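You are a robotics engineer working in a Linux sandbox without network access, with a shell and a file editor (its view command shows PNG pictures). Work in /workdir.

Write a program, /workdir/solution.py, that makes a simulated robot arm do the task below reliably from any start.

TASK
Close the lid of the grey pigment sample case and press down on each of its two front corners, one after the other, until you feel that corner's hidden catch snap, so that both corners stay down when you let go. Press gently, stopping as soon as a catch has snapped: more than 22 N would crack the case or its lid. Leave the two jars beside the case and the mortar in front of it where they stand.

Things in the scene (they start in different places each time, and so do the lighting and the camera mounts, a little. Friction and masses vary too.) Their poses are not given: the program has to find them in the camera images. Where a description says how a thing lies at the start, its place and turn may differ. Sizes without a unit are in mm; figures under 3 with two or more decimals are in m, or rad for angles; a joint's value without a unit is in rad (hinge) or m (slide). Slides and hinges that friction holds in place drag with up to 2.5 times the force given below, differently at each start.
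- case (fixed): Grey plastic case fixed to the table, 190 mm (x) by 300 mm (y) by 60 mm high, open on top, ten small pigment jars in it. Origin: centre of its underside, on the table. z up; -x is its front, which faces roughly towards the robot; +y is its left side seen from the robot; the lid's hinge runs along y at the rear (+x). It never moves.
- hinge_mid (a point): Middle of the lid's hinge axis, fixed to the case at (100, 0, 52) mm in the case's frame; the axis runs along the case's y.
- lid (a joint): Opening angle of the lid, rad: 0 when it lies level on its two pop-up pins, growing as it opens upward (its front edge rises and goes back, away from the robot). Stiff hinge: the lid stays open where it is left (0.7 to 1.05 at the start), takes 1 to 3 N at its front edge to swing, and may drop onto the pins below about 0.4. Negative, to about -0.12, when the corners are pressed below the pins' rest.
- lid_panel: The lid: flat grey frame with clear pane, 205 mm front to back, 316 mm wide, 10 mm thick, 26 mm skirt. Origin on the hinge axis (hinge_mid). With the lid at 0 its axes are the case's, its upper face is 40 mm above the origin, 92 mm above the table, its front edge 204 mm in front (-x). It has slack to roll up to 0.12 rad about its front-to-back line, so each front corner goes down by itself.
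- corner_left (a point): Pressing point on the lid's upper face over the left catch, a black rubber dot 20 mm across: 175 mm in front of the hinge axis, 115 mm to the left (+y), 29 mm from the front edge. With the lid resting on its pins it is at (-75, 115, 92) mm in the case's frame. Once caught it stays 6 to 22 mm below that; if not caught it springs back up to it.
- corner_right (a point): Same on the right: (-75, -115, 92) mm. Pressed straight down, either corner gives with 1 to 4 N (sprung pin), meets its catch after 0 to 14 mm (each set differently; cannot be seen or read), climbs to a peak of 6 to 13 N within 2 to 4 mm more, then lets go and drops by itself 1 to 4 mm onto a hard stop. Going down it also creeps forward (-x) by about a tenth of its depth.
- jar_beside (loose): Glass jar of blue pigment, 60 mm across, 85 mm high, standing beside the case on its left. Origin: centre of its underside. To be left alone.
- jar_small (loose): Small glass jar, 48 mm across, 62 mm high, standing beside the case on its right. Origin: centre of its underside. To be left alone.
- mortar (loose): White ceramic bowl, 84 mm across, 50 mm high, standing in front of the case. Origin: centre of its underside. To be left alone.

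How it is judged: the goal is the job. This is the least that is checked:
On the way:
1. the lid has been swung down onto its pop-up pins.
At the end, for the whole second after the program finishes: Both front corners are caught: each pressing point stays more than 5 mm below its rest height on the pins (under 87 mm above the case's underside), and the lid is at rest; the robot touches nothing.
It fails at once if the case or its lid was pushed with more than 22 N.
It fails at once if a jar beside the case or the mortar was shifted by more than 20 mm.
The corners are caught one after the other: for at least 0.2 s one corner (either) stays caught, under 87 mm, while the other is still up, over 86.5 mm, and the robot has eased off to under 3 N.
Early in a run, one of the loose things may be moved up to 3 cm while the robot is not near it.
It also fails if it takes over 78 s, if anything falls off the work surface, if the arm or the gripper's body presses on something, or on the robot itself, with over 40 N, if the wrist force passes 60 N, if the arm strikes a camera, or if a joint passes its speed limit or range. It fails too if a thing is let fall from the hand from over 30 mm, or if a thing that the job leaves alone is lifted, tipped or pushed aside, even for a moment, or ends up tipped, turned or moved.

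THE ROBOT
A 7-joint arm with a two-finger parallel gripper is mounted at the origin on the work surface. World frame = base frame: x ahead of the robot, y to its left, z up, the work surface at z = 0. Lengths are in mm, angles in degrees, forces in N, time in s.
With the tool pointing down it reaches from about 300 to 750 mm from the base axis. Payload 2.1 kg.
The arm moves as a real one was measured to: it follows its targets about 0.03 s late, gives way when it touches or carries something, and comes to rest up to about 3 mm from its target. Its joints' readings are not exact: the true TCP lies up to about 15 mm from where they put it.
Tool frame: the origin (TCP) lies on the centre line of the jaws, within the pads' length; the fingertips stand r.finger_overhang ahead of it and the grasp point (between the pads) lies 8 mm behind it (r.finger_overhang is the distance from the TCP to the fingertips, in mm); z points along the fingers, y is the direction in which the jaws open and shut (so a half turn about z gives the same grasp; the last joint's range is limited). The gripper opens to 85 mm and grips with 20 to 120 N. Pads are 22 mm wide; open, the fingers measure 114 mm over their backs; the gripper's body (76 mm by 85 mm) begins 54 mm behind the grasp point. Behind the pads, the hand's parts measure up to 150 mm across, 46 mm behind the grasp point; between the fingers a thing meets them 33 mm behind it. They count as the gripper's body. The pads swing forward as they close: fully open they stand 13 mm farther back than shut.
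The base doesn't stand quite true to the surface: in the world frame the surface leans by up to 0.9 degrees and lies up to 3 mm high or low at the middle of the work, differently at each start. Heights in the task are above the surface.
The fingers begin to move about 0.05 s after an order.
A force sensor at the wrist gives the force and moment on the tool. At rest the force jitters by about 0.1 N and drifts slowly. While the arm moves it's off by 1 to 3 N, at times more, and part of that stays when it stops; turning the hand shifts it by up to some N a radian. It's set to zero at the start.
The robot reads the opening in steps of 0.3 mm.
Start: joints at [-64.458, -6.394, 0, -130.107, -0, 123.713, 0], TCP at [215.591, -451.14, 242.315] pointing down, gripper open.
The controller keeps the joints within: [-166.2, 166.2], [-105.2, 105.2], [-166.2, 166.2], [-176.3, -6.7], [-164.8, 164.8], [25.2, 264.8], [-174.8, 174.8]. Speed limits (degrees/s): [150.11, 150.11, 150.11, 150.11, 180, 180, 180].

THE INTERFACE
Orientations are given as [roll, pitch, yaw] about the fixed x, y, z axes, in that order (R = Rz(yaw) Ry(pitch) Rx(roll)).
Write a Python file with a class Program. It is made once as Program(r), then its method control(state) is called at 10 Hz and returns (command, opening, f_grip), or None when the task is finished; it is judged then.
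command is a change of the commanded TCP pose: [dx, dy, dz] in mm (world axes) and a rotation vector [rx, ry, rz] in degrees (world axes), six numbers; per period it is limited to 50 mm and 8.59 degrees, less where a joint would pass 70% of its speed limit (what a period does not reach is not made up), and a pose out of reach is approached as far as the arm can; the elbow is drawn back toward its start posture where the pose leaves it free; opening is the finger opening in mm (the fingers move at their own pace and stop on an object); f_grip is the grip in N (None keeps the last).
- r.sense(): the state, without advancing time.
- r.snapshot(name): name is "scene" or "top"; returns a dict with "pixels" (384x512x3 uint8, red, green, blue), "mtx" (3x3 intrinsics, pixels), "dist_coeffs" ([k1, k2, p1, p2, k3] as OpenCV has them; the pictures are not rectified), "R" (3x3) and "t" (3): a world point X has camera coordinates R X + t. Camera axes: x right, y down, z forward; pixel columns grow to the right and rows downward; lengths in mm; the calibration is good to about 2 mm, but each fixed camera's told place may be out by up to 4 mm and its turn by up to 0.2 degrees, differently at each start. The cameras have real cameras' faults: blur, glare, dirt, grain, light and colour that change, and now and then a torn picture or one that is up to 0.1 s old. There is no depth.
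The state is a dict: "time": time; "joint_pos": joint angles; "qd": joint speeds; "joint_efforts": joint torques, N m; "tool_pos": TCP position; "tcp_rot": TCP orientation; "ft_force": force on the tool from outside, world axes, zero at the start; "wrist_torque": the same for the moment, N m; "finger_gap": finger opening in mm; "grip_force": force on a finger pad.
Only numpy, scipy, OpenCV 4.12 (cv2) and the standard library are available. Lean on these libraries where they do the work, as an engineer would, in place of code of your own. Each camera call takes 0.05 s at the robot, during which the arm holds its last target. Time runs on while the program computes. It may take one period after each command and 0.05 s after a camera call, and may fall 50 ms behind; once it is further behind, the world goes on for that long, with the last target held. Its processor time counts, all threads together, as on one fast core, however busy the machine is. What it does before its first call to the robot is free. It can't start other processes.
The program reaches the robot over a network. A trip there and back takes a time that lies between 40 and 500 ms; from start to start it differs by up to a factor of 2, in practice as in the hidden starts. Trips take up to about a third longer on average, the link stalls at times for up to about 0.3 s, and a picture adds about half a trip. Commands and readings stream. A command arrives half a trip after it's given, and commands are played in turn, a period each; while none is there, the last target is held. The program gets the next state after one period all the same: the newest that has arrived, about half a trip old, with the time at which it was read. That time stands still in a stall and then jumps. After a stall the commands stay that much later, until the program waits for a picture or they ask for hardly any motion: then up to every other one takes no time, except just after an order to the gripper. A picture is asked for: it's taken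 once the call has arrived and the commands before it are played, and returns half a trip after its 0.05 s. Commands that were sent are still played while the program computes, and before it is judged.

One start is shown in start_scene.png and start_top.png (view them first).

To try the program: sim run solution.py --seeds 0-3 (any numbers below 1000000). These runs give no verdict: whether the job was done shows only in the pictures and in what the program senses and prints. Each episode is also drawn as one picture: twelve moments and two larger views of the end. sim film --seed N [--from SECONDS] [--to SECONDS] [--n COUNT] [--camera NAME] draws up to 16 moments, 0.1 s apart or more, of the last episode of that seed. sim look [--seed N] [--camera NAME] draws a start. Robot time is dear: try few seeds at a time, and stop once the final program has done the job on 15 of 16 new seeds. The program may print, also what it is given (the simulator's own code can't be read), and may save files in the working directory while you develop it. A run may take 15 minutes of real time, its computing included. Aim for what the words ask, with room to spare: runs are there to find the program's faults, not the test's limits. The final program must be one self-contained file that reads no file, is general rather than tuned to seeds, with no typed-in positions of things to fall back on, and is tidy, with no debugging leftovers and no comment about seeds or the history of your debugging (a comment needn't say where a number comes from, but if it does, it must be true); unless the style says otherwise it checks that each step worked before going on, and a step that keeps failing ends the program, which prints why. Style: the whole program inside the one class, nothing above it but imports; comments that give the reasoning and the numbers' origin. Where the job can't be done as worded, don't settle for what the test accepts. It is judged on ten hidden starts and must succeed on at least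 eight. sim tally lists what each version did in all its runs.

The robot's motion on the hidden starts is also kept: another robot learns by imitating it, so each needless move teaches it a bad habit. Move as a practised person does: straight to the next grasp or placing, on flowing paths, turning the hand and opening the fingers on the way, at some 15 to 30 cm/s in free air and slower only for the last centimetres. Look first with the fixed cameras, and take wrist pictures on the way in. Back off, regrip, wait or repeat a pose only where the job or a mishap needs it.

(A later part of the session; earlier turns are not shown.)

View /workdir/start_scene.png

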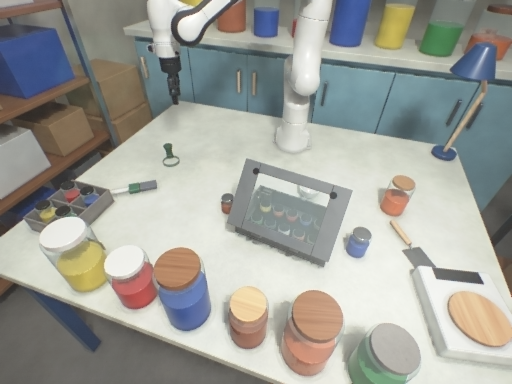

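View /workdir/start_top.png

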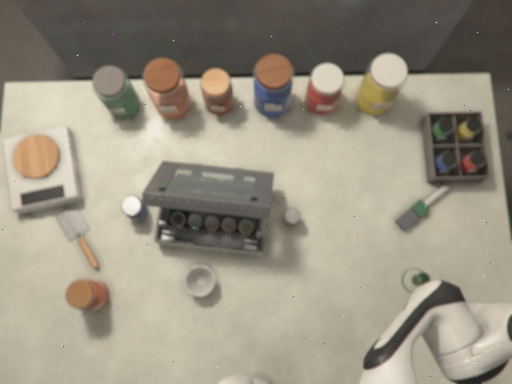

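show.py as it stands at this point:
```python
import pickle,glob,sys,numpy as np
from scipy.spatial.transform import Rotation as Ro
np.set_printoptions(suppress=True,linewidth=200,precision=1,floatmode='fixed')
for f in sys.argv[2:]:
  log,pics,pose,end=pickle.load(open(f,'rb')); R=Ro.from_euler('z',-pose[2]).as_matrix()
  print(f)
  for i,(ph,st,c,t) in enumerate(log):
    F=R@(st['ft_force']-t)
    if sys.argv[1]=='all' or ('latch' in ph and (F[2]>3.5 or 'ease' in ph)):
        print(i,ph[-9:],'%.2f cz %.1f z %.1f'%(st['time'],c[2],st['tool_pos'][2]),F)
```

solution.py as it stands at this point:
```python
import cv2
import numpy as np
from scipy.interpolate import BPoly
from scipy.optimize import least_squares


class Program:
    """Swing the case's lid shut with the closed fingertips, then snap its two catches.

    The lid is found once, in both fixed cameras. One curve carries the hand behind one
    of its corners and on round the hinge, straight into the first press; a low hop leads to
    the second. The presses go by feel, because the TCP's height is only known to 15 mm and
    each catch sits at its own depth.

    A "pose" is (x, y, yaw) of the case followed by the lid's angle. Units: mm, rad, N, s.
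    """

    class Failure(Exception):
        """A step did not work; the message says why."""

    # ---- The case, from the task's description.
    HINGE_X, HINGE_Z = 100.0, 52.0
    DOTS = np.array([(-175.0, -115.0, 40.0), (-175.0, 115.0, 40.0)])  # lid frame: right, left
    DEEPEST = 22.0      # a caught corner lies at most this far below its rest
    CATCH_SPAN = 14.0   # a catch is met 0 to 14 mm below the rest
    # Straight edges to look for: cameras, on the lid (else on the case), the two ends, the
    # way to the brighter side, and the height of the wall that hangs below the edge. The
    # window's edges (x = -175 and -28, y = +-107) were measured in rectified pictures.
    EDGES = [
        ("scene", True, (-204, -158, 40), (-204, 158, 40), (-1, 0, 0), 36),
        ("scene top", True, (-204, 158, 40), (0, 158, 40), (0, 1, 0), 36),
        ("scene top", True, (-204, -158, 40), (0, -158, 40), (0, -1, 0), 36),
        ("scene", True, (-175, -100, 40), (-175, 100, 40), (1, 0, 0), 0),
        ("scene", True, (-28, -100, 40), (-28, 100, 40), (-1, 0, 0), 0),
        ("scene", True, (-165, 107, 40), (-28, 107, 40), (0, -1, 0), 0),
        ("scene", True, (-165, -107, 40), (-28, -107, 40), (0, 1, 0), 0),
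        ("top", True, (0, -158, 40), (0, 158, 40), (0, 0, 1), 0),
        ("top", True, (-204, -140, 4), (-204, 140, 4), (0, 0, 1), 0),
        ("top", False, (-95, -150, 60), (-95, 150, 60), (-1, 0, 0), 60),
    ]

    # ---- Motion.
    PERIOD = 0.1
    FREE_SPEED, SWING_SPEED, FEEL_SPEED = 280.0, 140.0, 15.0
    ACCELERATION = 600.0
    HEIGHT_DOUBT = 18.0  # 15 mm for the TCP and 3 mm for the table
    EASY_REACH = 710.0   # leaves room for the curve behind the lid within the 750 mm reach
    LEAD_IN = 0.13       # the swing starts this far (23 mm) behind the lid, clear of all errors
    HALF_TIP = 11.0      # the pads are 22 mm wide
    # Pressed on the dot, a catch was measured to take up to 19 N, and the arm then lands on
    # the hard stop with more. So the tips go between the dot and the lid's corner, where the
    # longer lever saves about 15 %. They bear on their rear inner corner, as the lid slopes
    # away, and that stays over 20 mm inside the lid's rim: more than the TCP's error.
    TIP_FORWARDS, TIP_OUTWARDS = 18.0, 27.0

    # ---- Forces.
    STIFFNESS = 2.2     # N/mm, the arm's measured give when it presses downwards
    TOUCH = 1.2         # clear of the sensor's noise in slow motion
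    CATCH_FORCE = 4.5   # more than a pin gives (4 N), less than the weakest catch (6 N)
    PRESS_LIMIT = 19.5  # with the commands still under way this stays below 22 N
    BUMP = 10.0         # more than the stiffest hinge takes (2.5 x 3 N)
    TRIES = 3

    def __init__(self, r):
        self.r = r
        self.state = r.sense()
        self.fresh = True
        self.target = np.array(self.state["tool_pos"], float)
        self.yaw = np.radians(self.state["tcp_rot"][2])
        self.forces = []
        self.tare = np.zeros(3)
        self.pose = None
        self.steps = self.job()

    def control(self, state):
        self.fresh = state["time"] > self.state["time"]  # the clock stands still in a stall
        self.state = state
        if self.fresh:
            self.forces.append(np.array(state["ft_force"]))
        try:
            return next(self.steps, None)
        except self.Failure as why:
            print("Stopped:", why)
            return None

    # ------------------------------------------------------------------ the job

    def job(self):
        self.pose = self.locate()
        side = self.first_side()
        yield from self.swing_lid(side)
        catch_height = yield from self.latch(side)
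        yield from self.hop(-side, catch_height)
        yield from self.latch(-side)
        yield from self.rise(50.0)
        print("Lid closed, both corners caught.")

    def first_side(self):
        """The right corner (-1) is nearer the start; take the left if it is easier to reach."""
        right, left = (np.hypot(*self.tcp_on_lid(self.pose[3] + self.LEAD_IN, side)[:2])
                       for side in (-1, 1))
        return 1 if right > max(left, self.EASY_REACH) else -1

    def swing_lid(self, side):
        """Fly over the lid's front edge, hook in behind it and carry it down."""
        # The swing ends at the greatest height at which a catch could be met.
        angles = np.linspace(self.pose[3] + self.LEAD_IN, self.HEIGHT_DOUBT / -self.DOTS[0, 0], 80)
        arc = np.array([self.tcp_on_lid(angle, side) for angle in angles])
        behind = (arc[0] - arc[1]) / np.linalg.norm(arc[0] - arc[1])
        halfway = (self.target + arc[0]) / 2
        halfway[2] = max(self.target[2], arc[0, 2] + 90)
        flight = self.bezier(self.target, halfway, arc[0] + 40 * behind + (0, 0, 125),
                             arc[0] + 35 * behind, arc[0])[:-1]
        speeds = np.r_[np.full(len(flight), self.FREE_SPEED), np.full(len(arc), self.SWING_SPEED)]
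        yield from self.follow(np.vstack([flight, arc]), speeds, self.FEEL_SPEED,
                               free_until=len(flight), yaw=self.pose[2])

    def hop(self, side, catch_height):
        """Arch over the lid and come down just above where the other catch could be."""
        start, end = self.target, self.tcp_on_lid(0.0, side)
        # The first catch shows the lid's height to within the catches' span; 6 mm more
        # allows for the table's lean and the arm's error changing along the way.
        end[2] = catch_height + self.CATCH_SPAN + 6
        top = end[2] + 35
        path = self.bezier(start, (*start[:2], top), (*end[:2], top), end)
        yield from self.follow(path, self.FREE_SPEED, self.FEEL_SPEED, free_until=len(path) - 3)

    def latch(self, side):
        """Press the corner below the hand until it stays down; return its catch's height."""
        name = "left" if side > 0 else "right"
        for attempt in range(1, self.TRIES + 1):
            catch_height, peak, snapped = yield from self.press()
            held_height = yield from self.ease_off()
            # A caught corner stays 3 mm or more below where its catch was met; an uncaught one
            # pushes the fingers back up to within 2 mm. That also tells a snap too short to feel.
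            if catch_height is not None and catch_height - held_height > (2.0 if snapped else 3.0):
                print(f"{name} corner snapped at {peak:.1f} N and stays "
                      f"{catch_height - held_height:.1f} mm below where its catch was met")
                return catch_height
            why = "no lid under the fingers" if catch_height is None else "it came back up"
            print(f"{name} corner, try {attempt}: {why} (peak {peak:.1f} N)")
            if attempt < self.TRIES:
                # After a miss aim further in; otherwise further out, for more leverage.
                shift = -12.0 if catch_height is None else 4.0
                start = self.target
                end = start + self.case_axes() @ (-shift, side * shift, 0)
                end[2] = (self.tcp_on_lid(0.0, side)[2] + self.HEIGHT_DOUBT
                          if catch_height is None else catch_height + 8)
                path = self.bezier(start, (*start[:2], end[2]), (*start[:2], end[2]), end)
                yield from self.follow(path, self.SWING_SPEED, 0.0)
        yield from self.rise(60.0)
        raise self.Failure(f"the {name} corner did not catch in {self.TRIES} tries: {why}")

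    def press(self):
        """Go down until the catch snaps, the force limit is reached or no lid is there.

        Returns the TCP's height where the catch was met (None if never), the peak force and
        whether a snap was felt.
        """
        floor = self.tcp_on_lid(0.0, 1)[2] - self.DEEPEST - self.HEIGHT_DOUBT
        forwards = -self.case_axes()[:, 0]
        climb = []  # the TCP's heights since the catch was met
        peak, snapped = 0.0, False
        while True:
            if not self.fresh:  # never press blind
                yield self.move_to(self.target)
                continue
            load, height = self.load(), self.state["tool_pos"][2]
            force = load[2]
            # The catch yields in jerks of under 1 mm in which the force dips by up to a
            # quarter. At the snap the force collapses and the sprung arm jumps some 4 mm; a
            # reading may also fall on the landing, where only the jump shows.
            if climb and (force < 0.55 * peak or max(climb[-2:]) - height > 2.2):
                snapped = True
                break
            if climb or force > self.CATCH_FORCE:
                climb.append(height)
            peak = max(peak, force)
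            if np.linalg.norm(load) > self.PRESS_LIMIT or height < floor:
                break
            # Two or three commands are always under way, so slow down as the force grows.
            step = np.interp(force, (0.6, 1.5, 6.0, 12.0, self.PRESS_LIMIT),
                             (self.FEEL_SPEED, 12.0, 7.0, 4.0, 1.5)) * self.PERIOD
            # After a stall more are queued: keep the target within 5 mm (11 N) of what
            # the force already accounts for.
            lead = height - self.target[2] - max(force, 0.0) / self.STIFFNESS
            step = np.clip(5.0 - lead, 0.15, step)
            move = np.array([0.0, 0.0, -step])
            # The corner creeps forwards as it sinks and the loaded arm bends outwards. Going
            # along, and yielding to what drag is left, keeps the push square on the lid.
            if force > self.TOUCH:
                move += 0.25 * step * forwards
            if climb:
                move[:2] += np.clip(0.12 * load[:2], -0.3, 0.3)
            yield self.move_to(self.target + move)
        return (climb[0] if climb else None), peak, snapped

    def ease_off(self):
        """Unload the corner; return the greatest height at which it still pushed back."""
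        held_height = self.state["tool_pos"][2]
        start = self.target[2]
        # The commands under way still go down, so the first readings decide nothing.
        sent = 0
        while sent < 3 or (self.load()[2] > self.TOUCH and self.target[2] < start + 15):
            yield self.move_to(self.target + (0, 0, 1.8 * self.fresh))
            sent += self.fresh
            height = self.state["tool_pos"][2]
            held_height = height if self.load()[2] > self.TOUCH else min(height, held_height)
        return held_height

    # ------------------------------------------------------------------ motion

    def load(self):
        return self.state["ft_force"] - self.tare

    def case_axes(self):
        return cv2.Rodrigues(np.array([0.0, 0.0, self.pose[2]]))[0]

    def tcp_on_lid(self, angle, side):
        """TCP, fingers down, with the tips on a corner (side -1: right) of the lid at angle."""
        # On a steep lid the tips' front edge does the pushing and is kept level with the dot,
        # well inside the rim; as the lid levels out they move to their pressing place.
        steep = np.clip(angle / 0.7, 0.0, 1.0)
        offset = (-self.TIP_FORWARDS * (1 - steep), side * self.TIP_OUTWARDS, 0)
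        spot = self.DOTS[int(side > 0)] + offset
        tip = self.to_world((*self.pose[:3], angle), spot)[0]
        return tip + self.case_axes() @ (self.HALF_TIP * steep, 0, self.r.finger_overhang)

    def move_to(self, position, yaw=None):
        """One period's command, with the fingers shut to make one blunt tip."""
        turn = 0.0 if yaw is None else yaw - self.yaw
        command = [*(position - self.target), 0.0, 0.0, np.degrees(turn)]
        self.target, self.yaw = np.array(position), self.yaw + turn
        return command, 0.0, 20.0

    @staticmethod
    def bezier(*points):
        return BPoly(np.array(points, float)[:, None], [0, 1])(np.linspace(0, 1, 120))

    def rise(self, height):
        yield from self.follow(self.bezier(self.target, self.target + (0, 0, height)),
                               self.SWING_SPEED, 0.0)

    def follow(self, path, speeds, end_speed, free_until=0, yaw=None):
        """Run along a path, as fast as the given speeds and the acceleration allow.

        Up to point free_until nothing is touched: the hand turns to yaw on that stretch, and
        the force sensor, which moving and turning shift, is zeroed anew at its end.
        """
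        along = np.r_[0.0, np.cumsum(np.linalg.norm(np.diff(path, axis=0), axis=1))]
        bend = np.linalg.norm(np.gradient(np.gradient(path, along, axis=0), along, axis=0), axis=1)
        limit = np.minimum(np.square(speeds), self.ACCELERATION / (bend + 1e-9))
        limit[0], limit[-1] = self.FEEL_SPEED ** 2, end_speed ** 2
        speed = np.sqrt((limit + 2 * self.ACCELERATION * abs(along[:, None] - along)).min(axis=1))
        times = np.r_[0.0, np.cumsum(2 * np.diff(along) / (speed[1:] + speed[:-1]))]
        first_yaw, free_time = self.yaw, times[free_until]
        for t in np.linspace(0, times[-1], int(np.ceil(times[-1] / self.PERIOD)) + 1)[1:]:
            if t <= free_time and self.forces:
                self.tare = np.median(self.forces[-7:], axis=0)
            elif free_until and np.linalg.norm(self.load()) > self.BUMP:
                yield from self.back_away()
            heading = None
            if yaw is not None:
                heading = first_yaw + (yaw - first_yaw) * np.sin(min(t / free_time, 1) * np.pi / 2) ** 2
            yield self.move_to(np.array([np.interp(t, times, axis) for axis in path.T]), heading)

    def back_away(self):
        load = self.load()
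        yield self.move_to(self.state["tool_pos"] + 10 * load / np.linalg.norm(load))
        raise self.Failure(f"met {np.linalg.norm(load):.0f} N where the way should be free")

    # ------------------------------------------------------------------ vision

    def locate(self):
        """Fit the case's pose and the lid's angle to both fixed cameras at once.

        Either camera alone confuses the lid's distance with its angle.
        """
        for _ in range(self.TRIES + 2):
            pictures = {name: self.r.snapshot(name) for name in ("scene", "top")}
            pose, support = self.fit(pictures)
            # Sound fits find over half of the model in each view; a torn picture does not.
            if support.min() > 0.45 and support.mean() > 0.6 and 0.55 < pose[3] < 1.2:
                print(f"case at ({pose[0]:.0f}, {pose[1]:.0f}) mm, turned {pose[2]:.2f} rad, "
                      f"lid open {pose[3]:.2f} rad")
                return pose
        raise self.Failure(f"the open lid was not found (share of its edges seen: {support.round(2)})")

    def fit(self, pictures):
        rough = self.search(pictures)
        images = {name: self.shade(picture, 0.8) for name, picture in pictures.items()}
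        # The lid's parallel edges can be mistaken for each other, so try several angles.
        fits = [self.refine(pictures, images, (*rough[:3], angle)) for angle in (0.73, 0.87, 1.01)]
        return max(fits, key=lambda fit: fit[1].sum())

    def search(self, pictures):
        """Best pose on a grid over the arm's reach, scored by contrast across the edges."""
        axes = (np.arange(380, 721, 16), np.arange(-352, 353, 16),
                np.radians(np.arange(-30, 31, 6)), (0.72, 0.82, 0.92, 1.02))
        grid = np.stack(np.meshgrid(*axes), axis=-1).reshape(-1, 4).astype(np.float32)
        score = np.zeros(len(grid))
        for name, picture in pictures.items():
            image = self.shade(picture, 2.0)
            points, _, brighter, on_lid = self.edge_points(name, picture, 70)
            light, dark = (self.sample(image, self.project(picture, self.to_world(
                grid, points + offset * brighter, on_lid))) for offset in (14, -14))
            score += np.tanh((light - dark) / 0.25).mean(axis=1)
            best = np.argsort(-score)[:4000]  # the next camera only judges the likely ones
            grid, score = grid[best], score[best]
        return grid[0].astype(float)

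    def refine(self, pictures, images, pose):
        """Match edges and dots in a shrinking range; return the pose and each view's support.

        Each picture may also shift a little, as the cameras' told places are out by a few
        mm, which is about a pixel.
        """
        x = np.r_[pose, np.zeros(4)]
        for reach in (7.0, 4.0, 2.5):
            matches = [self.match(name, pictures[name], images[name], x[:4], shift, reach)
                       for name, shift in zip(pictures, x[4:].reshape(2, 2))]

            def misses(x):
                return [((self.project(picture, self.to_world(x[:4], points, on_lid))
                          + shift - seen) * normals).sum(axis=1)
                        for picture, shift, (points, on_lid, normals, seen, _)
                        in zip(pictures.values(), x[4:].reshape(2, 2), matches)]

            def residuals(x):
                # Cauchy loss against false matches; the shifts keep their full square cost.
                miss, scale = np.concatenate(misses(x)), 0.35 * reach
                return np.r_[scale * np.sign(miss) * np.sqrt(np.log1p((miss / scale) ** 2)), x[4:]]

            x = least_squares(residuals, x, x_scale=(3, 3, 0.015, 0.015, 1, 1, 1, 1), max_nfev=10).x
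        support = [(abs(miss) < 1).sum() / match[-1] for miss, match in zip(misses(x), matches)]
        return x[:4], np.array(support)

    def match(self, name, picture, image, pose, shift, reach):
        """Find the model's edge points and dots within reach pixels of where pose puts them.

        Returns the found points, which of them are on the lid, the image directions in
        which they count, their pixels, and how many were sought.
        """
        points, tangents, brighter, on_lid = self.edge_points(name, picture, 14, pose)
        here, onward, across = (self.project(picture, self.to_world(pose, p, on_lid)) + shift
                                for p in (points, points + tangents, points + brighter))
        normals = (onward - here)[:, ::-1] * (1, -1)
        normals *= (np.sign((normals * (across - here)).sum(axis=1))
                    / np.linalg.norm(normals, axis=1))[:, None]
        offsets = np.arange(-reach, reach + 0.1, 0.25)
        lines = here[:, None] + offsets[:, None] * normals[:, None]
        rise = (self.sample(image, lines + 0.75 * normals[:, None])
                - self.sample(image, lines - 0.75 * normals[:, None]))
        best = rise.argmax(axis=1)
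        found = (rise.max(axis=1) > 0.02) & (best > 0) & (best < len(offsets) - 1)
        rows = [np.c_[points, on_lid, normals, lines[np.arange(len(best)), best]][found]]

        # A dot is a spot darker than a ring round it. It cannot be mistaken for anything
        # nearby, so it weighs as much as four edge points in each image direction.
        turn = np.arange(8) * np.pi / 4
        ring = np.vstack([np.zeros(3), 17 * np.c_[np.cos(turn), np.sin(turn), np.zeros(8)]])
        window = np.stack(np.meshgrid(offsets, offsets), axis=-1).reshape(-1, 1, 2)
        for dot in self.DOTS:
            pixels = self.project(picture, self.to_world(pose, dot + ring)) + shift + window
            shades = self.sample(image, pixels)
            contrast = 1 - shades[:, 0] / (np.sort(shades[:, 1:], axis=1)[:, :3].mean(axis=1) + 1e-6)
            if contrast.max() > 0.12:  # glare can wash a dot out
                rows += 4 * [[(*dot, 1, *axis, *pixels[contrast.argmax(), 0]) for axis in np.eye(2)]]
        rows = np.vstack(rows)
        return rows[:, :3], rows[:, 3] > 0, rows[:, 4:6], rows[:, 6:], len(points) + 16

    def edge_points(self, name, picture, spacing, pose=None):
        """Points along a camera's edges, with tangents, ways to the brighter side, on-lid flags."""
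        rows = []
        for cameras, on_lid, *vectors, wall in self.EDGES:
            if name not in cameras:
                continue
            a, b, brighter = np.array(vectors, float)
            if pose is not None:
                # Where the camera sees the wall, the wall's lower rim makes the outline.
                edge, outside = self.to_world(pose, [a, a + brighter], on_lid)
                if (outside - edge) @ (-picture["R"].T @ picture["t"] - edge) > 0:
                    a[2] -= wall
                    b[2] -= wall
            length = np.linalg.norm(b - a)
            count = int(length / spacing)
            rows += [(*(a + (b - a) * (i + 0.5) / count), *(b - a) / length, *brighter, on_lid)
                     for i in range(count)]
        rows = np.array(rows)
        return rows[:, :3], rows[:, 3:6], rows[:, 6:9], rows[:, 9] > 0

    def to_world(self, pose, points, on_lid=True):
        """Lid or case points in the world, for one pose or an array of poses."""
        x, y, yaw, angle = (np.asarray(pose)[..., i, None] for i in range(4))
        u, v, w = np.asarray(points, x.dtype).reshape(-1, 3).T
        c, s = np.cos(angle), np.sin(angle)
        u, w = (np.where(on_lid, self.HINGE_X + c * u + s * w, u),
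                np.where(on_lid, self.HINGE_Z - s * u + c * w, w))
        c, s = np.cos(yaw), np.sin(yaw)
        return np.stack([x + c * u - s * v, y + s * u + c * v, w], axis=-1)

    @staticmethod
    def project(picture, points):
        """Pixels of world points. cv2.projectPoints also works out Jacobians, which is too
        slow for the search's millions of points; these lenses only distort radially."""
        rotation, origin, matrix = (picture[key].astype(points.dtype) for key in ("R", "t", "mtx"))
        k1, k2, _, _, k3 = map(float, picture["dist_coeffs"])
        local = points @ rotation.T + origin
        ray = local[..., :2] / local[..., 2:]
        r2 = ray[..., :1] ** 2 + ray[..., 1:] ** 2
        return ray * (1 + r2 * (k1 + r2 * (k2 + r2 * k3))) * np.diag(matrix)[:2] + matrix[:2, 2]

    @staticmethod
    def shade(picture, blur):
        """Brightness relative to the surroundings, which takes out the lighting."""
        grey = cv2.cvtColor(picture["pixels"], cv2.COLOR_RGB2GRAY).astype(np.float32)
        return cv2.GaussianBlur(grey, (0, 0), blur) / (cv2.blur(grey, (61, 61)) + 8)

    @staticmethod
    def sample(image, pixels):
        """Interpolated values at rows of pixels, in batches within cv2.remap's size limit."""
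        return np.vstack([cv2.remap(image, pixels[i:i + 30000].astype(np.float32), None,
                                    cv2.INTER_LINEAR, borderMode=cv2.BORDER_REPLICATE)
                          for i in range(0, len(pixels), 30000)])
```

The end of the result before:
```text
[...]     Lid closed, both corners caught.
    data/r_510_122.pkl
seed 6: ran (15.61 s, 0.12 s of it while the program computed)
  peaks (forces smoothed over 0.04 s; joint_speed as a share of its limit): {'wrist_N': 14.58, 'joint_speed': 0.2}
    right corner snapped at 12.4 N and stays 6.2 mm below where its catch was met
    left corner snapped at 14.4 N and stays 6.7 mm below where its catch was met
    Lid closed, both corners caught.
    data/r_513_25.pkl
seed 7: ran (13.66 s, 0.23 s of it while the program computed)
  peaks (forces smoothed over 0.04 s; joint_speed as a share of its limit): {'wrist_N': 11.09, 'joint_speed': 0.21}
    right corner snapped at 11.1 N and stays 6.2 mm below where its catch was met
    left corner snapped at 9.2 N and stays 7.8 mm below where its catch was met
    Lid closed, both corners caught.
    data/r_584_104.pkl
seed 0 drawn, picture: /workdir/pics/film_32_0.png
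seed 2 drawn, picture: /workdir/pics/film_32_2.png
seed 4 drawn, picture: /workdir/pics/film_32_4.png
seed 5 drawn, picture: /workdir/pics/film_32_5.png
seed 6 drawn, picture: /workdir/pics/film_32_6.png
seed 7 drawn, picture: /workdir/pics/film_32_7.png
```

```bash
cd /workdir; python3 show.py all data/r_600_23.pkl; python3 show.py f data/r_584_104.pkl data/r_565_130.pkl
```

View /workdir/pics/film_32_4.png

```text
data/r_600_23.pkl
0 id/follow 0.00 cz 243.3 z 241.6 [0.0 0.0 0.0]
1 id/follow 0.49 cz 245.9 z 241.6 [0.0 0.0 0.0]
2 id/follow 0.59 cz 250.4 z 242.6 [ 0.1 -0.0  0.0]
3 id/follow 0.68 cz 256.4 z 245.5 [ 0.2 -0.0  0.0]
4 id/follow 0.79 cz 263.4 z 251.5 [-0.2 -0.5  0.4]
5 id/follow 0.89 cz 270.3 z 258.0 [ 0.6 -0.7  0.6]
6 id/follow 0.99 cz 276.9 z 264.9 [0.5 0.9 0.5]
7 id/follow 1.09 cz 283.1 z 271.9 [0.8 0.5 0.0]
8 id/follow 1.19 cz 288.9 z 278.5 [-0.4 -0.2  0.2]
9 id/follow 1.29 cz 294.3 z 285.1 [ 0.3 -0.4 -0.1]
10 id/follow 1.39 cz 299.2 z 291.1 [ 0.1  0.4 -0.9]
11 id/follow 1.49 cz 303.6 z 295.9 [ 0.6  0.3 -0.7]
12 id/follow 1.59 cz 307.4 z 300.2 [-0.1  1.3 -0.2]
13 id/follow 1.69 cz 310.4 z 304.5 [-0.0 -0.0 -0.4]
14 id/follow 1.79 cz 312.7 z 308.2 [-0.4  0.3  0.0]
15 id/follow 1.89 cz 314.0 z 310.8 [-0.3  0.4  1.2]
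16 id/follow 1.99 cz 314.1 z 312.6 [-1.2  0.7  0.0]
17 id/follow 2.09 cz 312.7 z 313.5 [0.1 0.1 0.1]
18 id/follow 2.19 cz 309.4 z 313.2 [-0.1  0.9  0.6]
19 id/follow 2.29 cz 303.5 z 311.2 [0.8 0.3 0.0]
20 id/follow 2.39 cz 293.9 z 307.1 [-0.5  0.1  0.6]
21 id/follow 2.49 cz 281.5 z 300.2 [-0.0 -0.0  0.3]
22 id/follow 2.59 cz 268.0 z 289.4 [1.3 0.7 0.6]
23 id/follow 2.68 cz 254.3 z 276.8 [ 0.4  0.8 -0.4]
24 id/follow 2.79 cz 241.9 z 262.1 [ 0.2  0.0 -1.4]
25 id/follow 2.88 cz 233.6 z 250.8 [-0.2  0.2 -0.2]
26 id/follow 2.98 cz 229.0 z 238.6 [ 0.4 -0.3 -0.4]
27 id/follow 3.08 cz 223.2 z 229.6 [ 0.5 -0.2 -1.2]
28 id/follow 3.19 cz 216.4 z 226.5 [-0.3 -0.8  0.1]
29 id/follow 3.29 cz 208.7 z 223.3 [ 0.2 -0.8  0.7]
30 id/follow 3.39 cz 201.6 z 215.4 [ 2.2 -0.9  3.3]
31 id/follow 3.49 cz 194.3 z 206.5 [1.5 0.0 0.3]
32 id/follow 3.59 cz 186.1 z 198.5 [ 1.2 -0.7  0.2]
33 id/follow 3.69 cz 177.2 z 192.0 [ 0.3 -0.9  1.0]
34 id/follow 3.79 cz 167.6 z 184.3 [-0.0 -0.5  1.0]
35 id/follow 3.89 cz 157.4 z 174.5 [ 0.1 -0.2  0.8]
36 id/follow 3.99 cz 146.5 z 164.2 [0.4 0.0 0.4]
37 id/follow 4.09 cz 135.1 z 153.8 [ 0.4 -0.8  0.3]
38 id/follow 4.18 cz 126.3 z 143.9 [-1.3 -0.3  1.0]
39 id/follow 4.29 cz 122.3 z 131.9 [-0.4 -0.1 -0.5]
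40 tch/press 4.39 cz 120.8 z 124.0 [-1.3 -0.6 -0.7]
41 tch/press 4.49 cz 119.3 z 121.4 [-0.8 -0.1 -0.1]
42 tch/press 4.59 cz 117.9 z 121.2 [-0.6 -0.3  0.7]
43 tch/press 4.69 cz 116.5 z 120.2 [-0.8 -0.7  1.1]
44 tch/press 4.78 cz 115.0 z 118.4 [-0.5 -0.4  0.3]
45 tch/press 4.88 cz 113.5 z 116.8 [-0.4 -0.6  0.6]
46 tch/press 4.99 cz 112.0 z 115.5 [-0.9 -0.5  0.3]
47 tch/press 5.09 cz 110.5 z 114.2 [-0.6 -0.6  0.3]
48 tch/press 5.19 cz 109.4 z 112.9 [-1.4 -0.5  2.1]
49 tch/press 5.29 cz 108.3 z 112.0 [-1.7 -0.4  2.2]
50 tch/press 5.39 cz 107.2 z 110.8 [-1.9 -0.4  2.3]
51 tch/press 5.49 cz 106.1 z 109.6 [-1.9 -0.6  2.4]
52 tch/press 5.59 cz 104.9 z 108.5 [-2.0 -0.5  2.4]
53 tch/press 5.69 cz 103.8 z 107.5 [-1.6 -0.8  2.4]
54 tch/press 5.79 cz 102.8 z 106.4 [-1.7 -0.8  2.5]
55 tch/press 5.89 cz 101.7 z 105.3 [-1.7 -1.1  2.6]
56 tch/press 5.99 cz 100.6 z 104.2 [-1.9 -0.9  2.5]
57 tch/press 6.09 cz 99.5 z 103.2 [-1.9 -0.8  2.4]
58 tch/press 6.19 cz 98.4 z 102.1 [-1.7 -0.9  2.5]
59 tch/press 6.29 cz 97.3 z 101.0 [-1.3 -1.2  2.5]
60 tch/press 6.39 cz 96.2 z 100.0 [-1.5 -1.1  2.3]
61 tch/press 6.48 cz 95.1 z 99.0 [-1.6 -0.9  2.6]
62 tch/press 6.59 cz 94.2 z 98.0 [-1.8 -1.0  4.1]
63 tch/press 6.69 cz 93.4 z 97.8 [-1.7 -1.0  4.7]
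64 tch/press 6.78 cz 92.7 z 97.6 [-1.4 -0.9  5.9]
65 tch/press 6.89 cz 92.0 z 97.3 [-1.3 -0.5  7.6]
66 tch/press 6.99 cz 91.4 z 97.1 [-1.1 -0.5  7.7]
67 tch/press 7.09 cz 90.9 z 96.9 [-1.4 -0.3  9.4]
68 tch/press 7.19 cz 90.4 z 96.8 [-1.3 -0.3 10.4]
69 tch/press 7.29 cz 89.9 z 96.6 [-1.1 -0.4 10.0]
70 tch/press 7.39 cz 89.5 z 96.3 [-1.1  0.1 11.4]
71 tch/press 7.49 cz 89.1 z 96.2 [-0.8  0.1 11.9]
72 tch/press 7.59 cz 88.7 z 96.1 [-0.8 -0.0 12.7]
73 tch/press 7.68 cz 88.4 z 96.0 [-0.9 -0.1 13.6]
74 tch/press 7.79 cz 87.9 z 95.7 [ 0.2  0.1 11.5]
75 /ease_off 7.88 cz 89.7 z 93.6 [ 1.1 -0.5  3.9]
76 /ease_off 7.99 cz 91.5 z 91.4 [-2.0  1.0  6.5]
77 /ease_off 8.09 cz 93.3 z 91.9 [-0.8  0.5  4.4]
78 /ease_off 8.19 cz 95.1 z 92.4 [-0.0  0.2  1.3]
79 op/follow 8.29 cz 99.2 z 93.1 [ 0.0 -0.3 -4.7]
80 op/follow 8.39 cz 107.5 z 94.9 [ 0.0 -0.7 -4.6]
81 op/follow 8.49 cz 116.7 z 99.5 [ 0.1 -1.5 -2.6]
82 op/follow 8.59 cz 124.9 z 108.6 [ 0.1 -1.9 -1.1]
83 op/follow 8.68 cz 131.5 z 118.9 [ 0.1 -1.5  0.5]
84 op/follow 8.79 cz 136.2 z 128.1 [-0.0 -0.1  1.5]
85 op/follow 8.89 cz 139.2 z 133.4 [-0.5  0.9  0.6]
86 op/follow 8.99 cz 141.0 z 137.2 [-1.4  1.0  0.4]
87 op/follow 9.09 cz 141.7 z 139.7 [-0.6  0.5 -0.1]
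88 op/follow 9.19 cz 141.3 z 141.1 [ 0.3  0.7 -1.2]
89 op/follow 9.29 cz 139.8 z 142.6 [-0.0  0.1  0.0]
90 op/follow 9.39 cz 136.8 z 142.2 [ 0.0 -0.3  0.3]
91 op/follow 9.49 cz 132.6 z 139.5 [ 0.2  0.0 -0.5]
92 op/follow 9.59 cz 127.5 z 136.0 [-0.1  0.4 -0.3]
93 op/follow 9.69 cz 121.6 z 131.8 [0.2 0.9 0.0]
94 op/follow 9.79 cz 117.8 z 126.4 [-0.2  0.8  0.1]
95 tch/press 9.89 cz 116.3 z 120.3 [-0.2  1.0 -0.7]
96 tch/press 9.98 cz 114.8 z 116.5 [-0.2  0.3 -0.4]
97 tch/press 10.09 cz 113.3 z 115.9 [ 0.3 -0.0  0.0]
98 tch/press 10.19 cz 111.8 z 115.5 [-0.3  0.1  0.1]
99 tch/press 10.28 cz 110.3 z 114.2 [-0.2  0.4  0.0]
100 tch/press 10.39 cz 108.8 z 111.9 [-0.4  0.3  0.1]
101 tch/press 10.49 cz 107.3 z 110.4 [-0.4  0.0 -0.2]
102 tch/press 10.59 cz 106.1 z 109.2 [-0.4 -0.1  1.5]
103 tch/press 10.69 cz 104.9 z 108.6 [-0.0  0.4  2.0]
104 tch/press 10.79 cz 103.8 z 107.7 [-0.1  0.1  2.0]
105 tch/press 10.89 cz 102.7 z 106.4 [0.1 0.1 2.1]
106 tch/press 10.99 cz 101.5 z 105.3 [0.6 0.1 1.9]
107 tch/press 11.09 cz 100.4 z 104.3 [0.6 0.4 2.2]
108 tch/press 11.19 cz 99.3 z 103.3 [0.8 0.4 2.3]
109 tch/press 11.29 cz 98.2 z 102.2 [1.0 0.6 2.5]
110 tch/press 11.39 cz 97.1 z 101.1 [1.1 0.2 2.2]
111 tch/press 11.49 cz 96.2 z 100.5 [0.7 0.1 4.4]
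112 tch/press 11.59 cz 95.4 z 100.4 [0.9 0.2 5.1]
113 tch/press 11.69 cz 94.7 z 100.1 [ 0.9 -0.0  6.4]
114 tch/press 11.79 cz 94.1 z 100.0 [ 0.7 -0.0  8.0]
115 tch/press 11.89 cz 93.5 z 99.8 [ 0.9 -0.0  8.0]
116 tch/press 11.99 cz 93.0 z 99.6 [ 0.2 -0.3 10.3]
117 tch/press 12.09 cz 92.6 z 99.6 [ 0.1 -0.3 10.8]
118 tch/press 12.19 cz 92.1 z 99.5 [ 0.6 -0.0  9.9]
119 tch/press 12.29 cz 91.7 z 99.1 [-0.4 -0.4 12.5]
120 tch/press 12.39 cz 91.3 z 99.1 [-0.2 -0.3 13.0]
121 tch/press 12.49 cz 91.0 z 99.0 [-0.3 -0.5 13.7]
122 tch/press 12.59 cz 90.6 z 99.0 [-0.5 -0.5 14.5]
123 tch/press 12.69 cz 90.4 z 98.9 [-0.7 -0.6 15.5]
124 tch/press 12.79 cz 90.1 z 98.9 [-0.9 -0.5 16.2]
125 tch/press 12.88 cz 89.9 z 98.8 [-1.0 -0.5 16.9]
126 tch/press 12.99 cz 89.6 z 98.2 [-0.6 -0.3 16.4]
127 tch/press 13.09 cz 89.4 z 98.1 [-0.4 -0.1 16.3]
128 tch/press 13.19 cz 89.1 z 98.1 [-0.4 -0.2 16.5]
129 tch/press 13.29 cz 88.9 z 98.1 [-0.3 -0.1 17.0]
130 tch/press 13.39 cz 88.5 z 98.0 [ 0.5  0.0 14.0]
131 /ease_off 13.48 cz 90.3 z 93.1 [ 1.7  0.3 10.3]
132 /ease_off 13.59 cz 92.1 z 93.5 [-0.0  0.1  5.6]
133 /ease_off 13.69 cz 93.9 z 93.5 [0.4 0.3 5.6]
134 /ease_off 13.78 cz 95.7 z 93.8 [0.7 0.3 2.5]
135 se/follow 13.89 cz 99.8 z 94.2 [0.6 0.4 0.6]
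136 se/follow 13.99 cz 109.3 z 95.6 [-0.3  0.3 -0.8]
137 se/follow 14.09 cz 122.4 z 100.1 [ 0.5  0.1 -1.1]
138 se/follow 14.19 cz 135.0 z 110.6 [-0.5  0.1 -0.6]
139 se/follow 14.29 cz 143.1 z 125.9 [ 0.2  0.8 -0.5]
140 se/follow 14.39 cz 145.7 z 139.6 [ 0.1 -0.0  0.9]
141  14.49 cz 145.7 z 146.2 [0.1 0.2 1.1]
data/r_584_104.pkl
59 tch/press 6.33 cz 93.9 z 98.1 [ 0.5 -0.1  4.1]
60 tch/press 6.43 cz 93.1 z 97.8 [ 0.6 -0.1  5.3]
61 tch/press 6.53 cz 92.4 z 97.6 [ 0.6 -0.0  6.2]
62 tch/press 6.63 cz 91.8 z 97.3 [ 0.7 -0.0  7.6]
63 tch/press 6.73 cz 91.3 z 97.2 [0.2 0.0 8.9]
64 tch/press 6.83 cz 90.7 z 96.9 [ 0.1 -0.1  9.9]
65 tch/press 6.92 cz 90.3 z 96.6 [ 0.1 -0.3 10.4]
66 tch/press 7.03 cz 89.8 z 96.6 [-0.1 -0.1 10.9]
67 tch/press 7.13 cz 89.4 z 96.5 [ 0.1 -0.2 11.1]
68 tch/press 7.23 cz 88.9 z 96.0 [ 0.6  0.1 10.8]
69 tch/press 7.33 cz 88.2 z 95.3 [1.7 0.4 6.1]
70 /ease_off 7.43 cz 90.0 z 91.2 [1.4 0.0 6.1]
71 /ease_off 7.53 cz 91.8 z 91.3 [-1.5 -0.1  5.5]
72 /ease_off 7.63 cz 93.6 z 91.6 [-0.5  0.2  3.2]
96 tch/press 10.03 cz 107.4 z 111.8 [-1.0 -0.4  4.6]
97 tch/press 10.13 cz 106.7 z 111.4 [-0.8 -0.2  5.5]
98 tch/press 10.23 cz 106.0 z 111.1 [-0.8 -0.3  6.4]
99 tch/press 10.33 cz 105.3 z 110.9 [-0.5 -0.3  6.9]
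100 tch/press 10.43 cz 104.7 z 110.6 [-0.3 -0.3  7.8]
101 tch/press 10.53 cz 104.1 z 110.3 [-0.1 -0.2  8.0]
102 tch/press 10.63 cz 103.6 z 110.0 [-0.0 -0.2  8.6]
103 tch/press 10.72 cz 103.0 z 109.8 [ 0.0 -0.1  8.4]
104 tch/press 10.83 cz 102.4 z 109.5 [ 0.1 -0.2  9.1]
105 tch/press 10.93 cz 101.9 z 109.0 [0.7 0.3 9.2]
106 /ease_off 11.03 cz 103.7 z 108.4 [1.7 0.8 4.5]
107 /ease_off 11.13 cz 105.5 z 104.0 [0.4 0.6 4.7]
108 /ease_off 11.23 cz 107.3 z 104.7 [-0.8 -0.3  0.6]
data/r_565_130.pkl
64 tch/press 6.80 cz 99.4 z 104.9 [-0.3 -0.3  4.4]
65 tch/press 6.91 cz 98.7 z 104.7 [-0.4 -0.3  5.8]
66 tch/press 7.01 cz 98.0 z 104.5 [-0.2 -0.3  7.2]
67 tch/press 7.11 cz 97.5 z 104.2 [-0.6 -0.4  8.6]
68 tch/press 7.21 cz 96.9 z 104.1 [-0.5 -0.3  9.9]
69 tch/press 7.31 cz 96.4 z 104.0 [ 0.2 -0.2  9.6]
70 tch/press 7.41 cz 96.0 z 103.6 [-0.7  0.5 11.9]
71 tch/press 7.50 cz 95.6 z 103.6 [-0.6  0.3 12.2]
72 tch/press 7.61 cz 95.3 z 103.5 [-0.9  0.4 13.5]
73 tch/press 7.71 cz 94.8 z 103.4 [ 0.3  0.1 10.9]
74 tch/press 7.81 cz 94.5 z 102.8 [-0.6  0.4 14.1]
75 tch/press 7.91 cz 94.2 z 102.8 [-0.3  0.1 14.2]
76 tch/press 8.01 cz 93.7 z 102.5 [ 1.5 -0.0 11.5]
77 /ease_off 8.11 cz 95.5 z 98.4 [1.7 0.2 4.0]
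78 /ease_off 8.21 cz 97.3 z 98.1 [-0.6 -0.4  6.6]
79 /ease_off 8.31 cz 99.1 z 98.0 [-0.1  0.1  7.7]
80 /ease_off 8.41 cz 100.9 z 98.1 [-0.4  0.4  7.3]
81 /ease_off 8.50 cz 102.7 z 98.4 [-0.4  0.4  4.2]
122 tch/press 12.61 cz 97.1 z 103.6 [-0.7  0.6  5.2]
123 tch/press 12.71 cz 96.4 z 103.3 [-0.8  0.2  6.7]
124 tch/press 12.80 cz 95.9 z 103.0 [-1.1 -0.2  8.9]
125 tch/press 12.90 cz 95.3 z 102.8 [-0.5 -0.0  9.3]
126 tch/press 13.01 cz 94.9 z 102.6 [-1.2 -0.6 11.4]
127 tch/press 13.11 cz 94.5 z 102.5 [-1.2 -0.7 12.4]
128 tch/press 13.21 cz 94.1 z 102.1 [-0.8 -0.2 12.6]
129 tch/press 13.31 cz 93.8 z 102.0 [-0.9 -0.4 13.7]
130 tch/press 13.41 cz 93.5 z 101.9 [-0.8 -0.5 14.3]
131 tch/press 13.51 cz 93.0 z 101.8 [ 0.3  0.1 11.3]
132 tch/press 13.61 cz 92.7 z 101.3 [-0.6 -0.6 14.9]
133 tch/press 13.71 cz 92.4 z 101.3 [-0.3 -0.3 15.0]
134 tch/press 13.81 cz 92.1 z 101.2 [-0.3 -0.5 15.3]
135 tch/press 13.91 cz 91.7 z 101.1 [ 1.4  0.6 11.3]
136 /ease_off 14.01 cz 93.5 z 98.4 [0.6 1.3 3.2]
137 /ease_off 14.11 cz 95.3 z 96.0 [-0.4 -0.1  6.9]
138 /ease_off 14.21 cz 97.1 z 96.1 [-0.3  0.2  7.2]
139 /ease_off 14.31 cz 98.9 z 96.2 [-0.5  0.2  6.6]
140 /ease_off 14.41 cz 100.7 z 96.4 [-0.1  0.3  3.6]
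```

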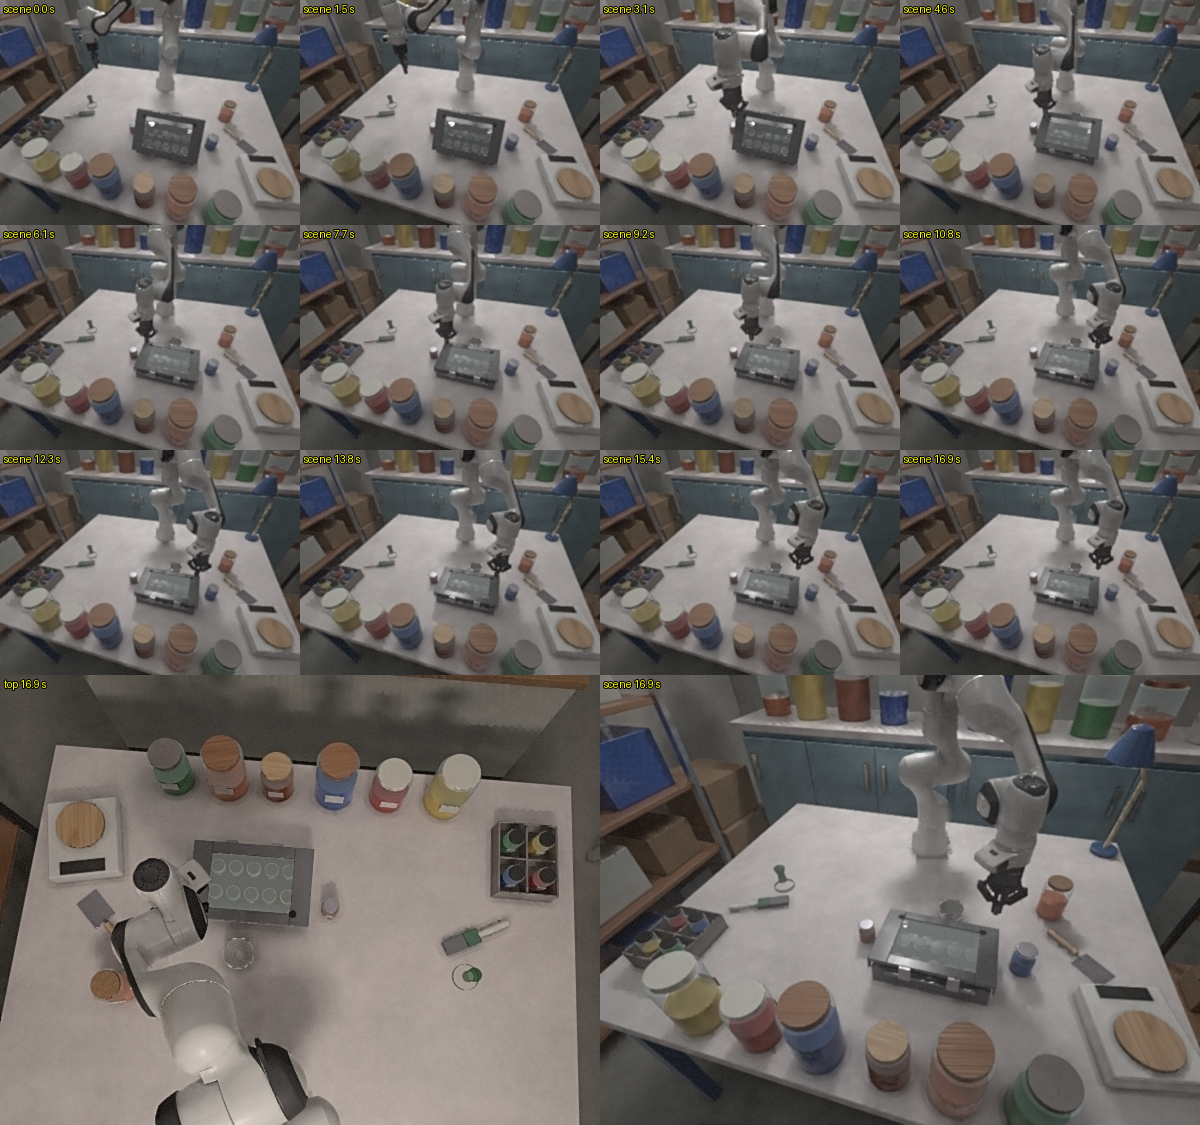

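```bash
cd /workdir; cat > stat.py.txt <<'E'
import pickle,glob,sys,numpy as np,itertools
for f in sorted(glob.glob(sys.argv[1])):
  log,pics,pose,end=pickle.load(open(f,'rb')); o=[]
  for ph,g in itertools.groupby(log,key=lambda l:l[0]):
    g=list(g); F=np.array([l[1]['ft_force']-l[3] for l in g]); z=np.array([l[1]['tool_pos'][2] for l in g])
    if 'swing' in ph: o.append('swingmax %.1f'%np.linalg.norm(F,axis=1).max())
    if 'press' in ph:
        k=np.argmax(F[:,2]>5); o.append('| zero %4.1f pin %3.1f start %3.0f catch %5.1f peak %4.1f'%(np.median(F[1:5,2]),np.median(F[max(k-6,0):k-1,2]),z[2],z[k],F[:,2].max()))
    if 'ease' in ph: o.append('land %4.1f'%np.linalg.norm(F,axis=1).max())
  print(f[5:].ljust(18),*o)
E
python3 stat.py.txt 'data/r_*'
python3 - <<'E'
s=open('solution.py').read()
def rep(a,b):
    global s
    assert s.count(a)==1,a
    s=s.replace(a,b)
rep('''    CATCH_FORCE = 4.5   # more than a pin gives (4 N), less than the weakest catch (6 N)
    PRESS_LIMIT = 19.5  # with the commands still under way this stays below 22 N
    BUMP = 10.0         # more than the stiffest hinge takes (2.5 x 3 N)
''','''    EASED = 2.5         # as good as let go, even with the sensor's zero a little out
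    CATCH_FORCE = 5.0   # more than a pin gives (4 N), less than the weakest catch (6 N)
    PRESS_LIMIT = 19.0  # with the commands still under way this stays below 22 N
    BUMP = 14.0         # more than the stiffest hinge (2.5 x 3 N) plus the sensor's error
''')
rep('''(self.FEEL_SPEED, 12.0, 7.0, 4.0, 1.5))''','''(self.FEEL_SPEED, 12.0, 7.0, 4.0, 1.2))''')
rep('''np.clip(5.0 - lead, 0.15, step)''','''np.clip(5.0 - lead, 0.12, step)''')
rep('''(self.load()[2] > self.TOUCH and self.target''','''(self.load()[2] > self.EASED and self.target''')
rep('''height if self.load()[2] > self.TOUCH else''','''height if self.load()[2] > self.EASED else''')
rep('''            # A caught corner stays 3 mm or more below where its catch was met; an uncaught one
            # pushes the fingers back up to within 2 mm. That also tells a snap too short to feel.
            if catch_height is not None and catch_height - held_height > (2.0 if snapped else 3.0):
''','''            # A caught corner stays 3 mm or more below where its catch was met; an uncaught one
            # pushes the fingers most of the way back. That also shows a snap too short to feel.
            if catch_height is not None and catch_height - held_height > (2.5 if snapped else 3.2):
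''')
rep('''        # The first catch shows the lid's height to within the catches' span; 6 mm more
        # allows for the table's lean and the arm's error changing along the way.
        end[2] = catch_height + self.CATCH_SPAN + 6
''','''        # The first catch shows the other's height to within the catches' span, which the
        # longer lever stretches by 1.3; 6 mm more allow for the table's lean and the arm's error.
        end[2] = catch_height + 1.3 * self.CATCH_SPAN + 6
''')
rep('''        first_yaw, free_time = self.yaw, times[free_until]
''','''        first_yaw, free_time, zeroed = self.yaw, times[free_until], not free_until
''')
rep('''            if t <= free_time and self.forces:
                self.tare = np.median(self.forces[-7:], axis=0)
            elif free_until and np.linalg.norm(self.load()) > self.BUMP:
                yield from self.back_away()
''','''            if np.linalg.norm(self.load()) > self.BUMP:
                yield from self.back_away()
            if t > free_time and not zeroed:
                self.tare, zeroed = np.median(self.forces[-7:], axis=0), True
''')
open('solution.py','w').write(s)
open('probe.py','w').write(s+'''
_P=Program
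class Program(_P):
    def touch(s,side,thr):
        p=s.to_world((*s.pose[:3],0.0),s.DOTS[int(side>0)])[0]; p[2]=120; a=s.target
        yield from s.follow(s.bezier(a,(*a[:2],150),(*p[:2],150),p),250.,0.)
        for i in range(4): yield s.move_to(s.target)
        f0=np.mean(s.forces[-2:],0)[2]
        while s.state['ft_force'][2]-f0<thr and s.target[2]>65: yield s.move_to(s.target-(0,0,1.0))
        return round(float(s.state['tool_pos'][2]),1)
    def both(s,tag,first,thr):
        a=yield from s.touch(first,thr); b=yield from s.touch(-first,thr)
        print('PROBE',tag,'right,left',(a,b)[::-first])
    def to(s,side):
        p=s.tcp_on_lid(0.,side); p[2]=122; a=s.target
        yield from s.follow(s.bezier(a,(*a[:2],150),(*p[:2],150),p),250.,15.,free_until=117)
    def job(s):
        s.pose=s.locate(); yield from s.swing_lid(-1)
        while s.load()[2]<1.6: yield s.move_to(s.target-(0,0,1.0))
        yield from s.both('rest',1,1.4)
        yield from s.to(-1); yield from s.latch(-1)
        yield from s.both('after right',-1,1.4)
        yield from s.to(1); yield from s.latch(1)
        yield from s.both('end',1,1.4)
        yield from s.rise(40.)
''')
E
sim run probe.py --seeds 7,2 | grep -E "seed .*:|wrist|corner|PROBE|Stop|rror"
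```

```text
r_481_8.pkl        swingmax 1.8 | zero  1.1 pin 3.1 start 120 catch 100.3 peak 13.5 land 11.6 | zero -0.5 pin 2.2 start 119 catch  89.9 peak 15.4 land  7.3
r_482_145.pkl      swingmax 1.9 | zero  0.3 pin 2.8 start 121 catch  94.8 peak 12.0 land  9.8 | zero -0.1 pin 2.0 start 114 catch  98.2 peak 14.3 land 11.1
r_510_122.pkl      swingmax 2.7 | zero -0.2 pin 2.0 start 122 catch 101.0 peak 10.5 land  8.3 | zero -0.2 pin 1.7 start 120 catch 104.3 peak 13.3 land  9.9
r_513_25.pkl       swingmax 4.7 | zero -0.4 pin 2.0 start 122 catch 102.8 peak 12.4 land 12.4 | zero -0.4 pin 2.0 start 123 catch  97.6 peak 14.4 land 16.4
r_548_0.pkl        swingmax 3.3 | zero -0.2 pin 2.0 start 120 catch 105.1 peak 12.9 land  9.6 | zero -0.2 pin 1.7 start 123 catch 101.0 peak 12.7 land 10.5
r_565_130.pkl      swingmax 2.9 | zero -0.6 pin 2.1 start 123 catch 104.7 peak 14.2 land  7.7 | zero -0.4 pin 1.5 start 125 catch 103.6 peak 15.3 land  7.2
r_584_104.pkl      swingmax 2.4 | zero  0.2 pin 2.3 start 121 catch  97.8 peak 11.1 land  6.3 | zero -0.2 pin 0.3 start 116 catch 111.4 peak  9.2 land  4.9
r_600_23.pkl       swingmax 4.1 | zero  0.5 pin 2.5 start 121 catch  97.6 peak 13.6 land  6.8 | zero  0.0 pin 2.2 start 116 catch 100.4 peak 17.0 land 10.5
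seed 7: ran (36.15 s, 0.23 s of it while the program computed)
  peaks (forces smoothed over 0.04 s; joint_speed as a share of its limit): {'wrist_N': 10.44, 'joint_speed': 0.21}
    PROBE rest right,left (109.6, 114.1)
    right corner snapped at 7.2 N and stays 5.5 mm below where its catch was met
    PROBE after right right,left (94.7, 111.8)
    left corner snapped at 9.1 N and stays 7.2 mm below where its catch was met
    PROBE end right,left (94.6, 104.9)
seed 2: ran (39.23 s, 0.18 s of it while the program computed)
  peaks (forces smoothed over 0.04 s; joint_speed as a share of its limit): {'wrist_N': 17.78, 'joint_speed': 0.26}
    PROBE rest right,left (110.5, 115.0)
    right corner snapped at 15.8 N and stays 6.4 mm below where its catch was met
    PROBE after right right,left (94.9, 107.6)
    left corner snapped at 16.3 N and stays 6.9 mm below where its catch was met
    PROBE end right,left (94.7, 95.9)
seed 2 drawn, picture: /workdir/pics/film_34_2.png
seed 7 drawn, picture: /workdir/pics/film_34_7.png
```

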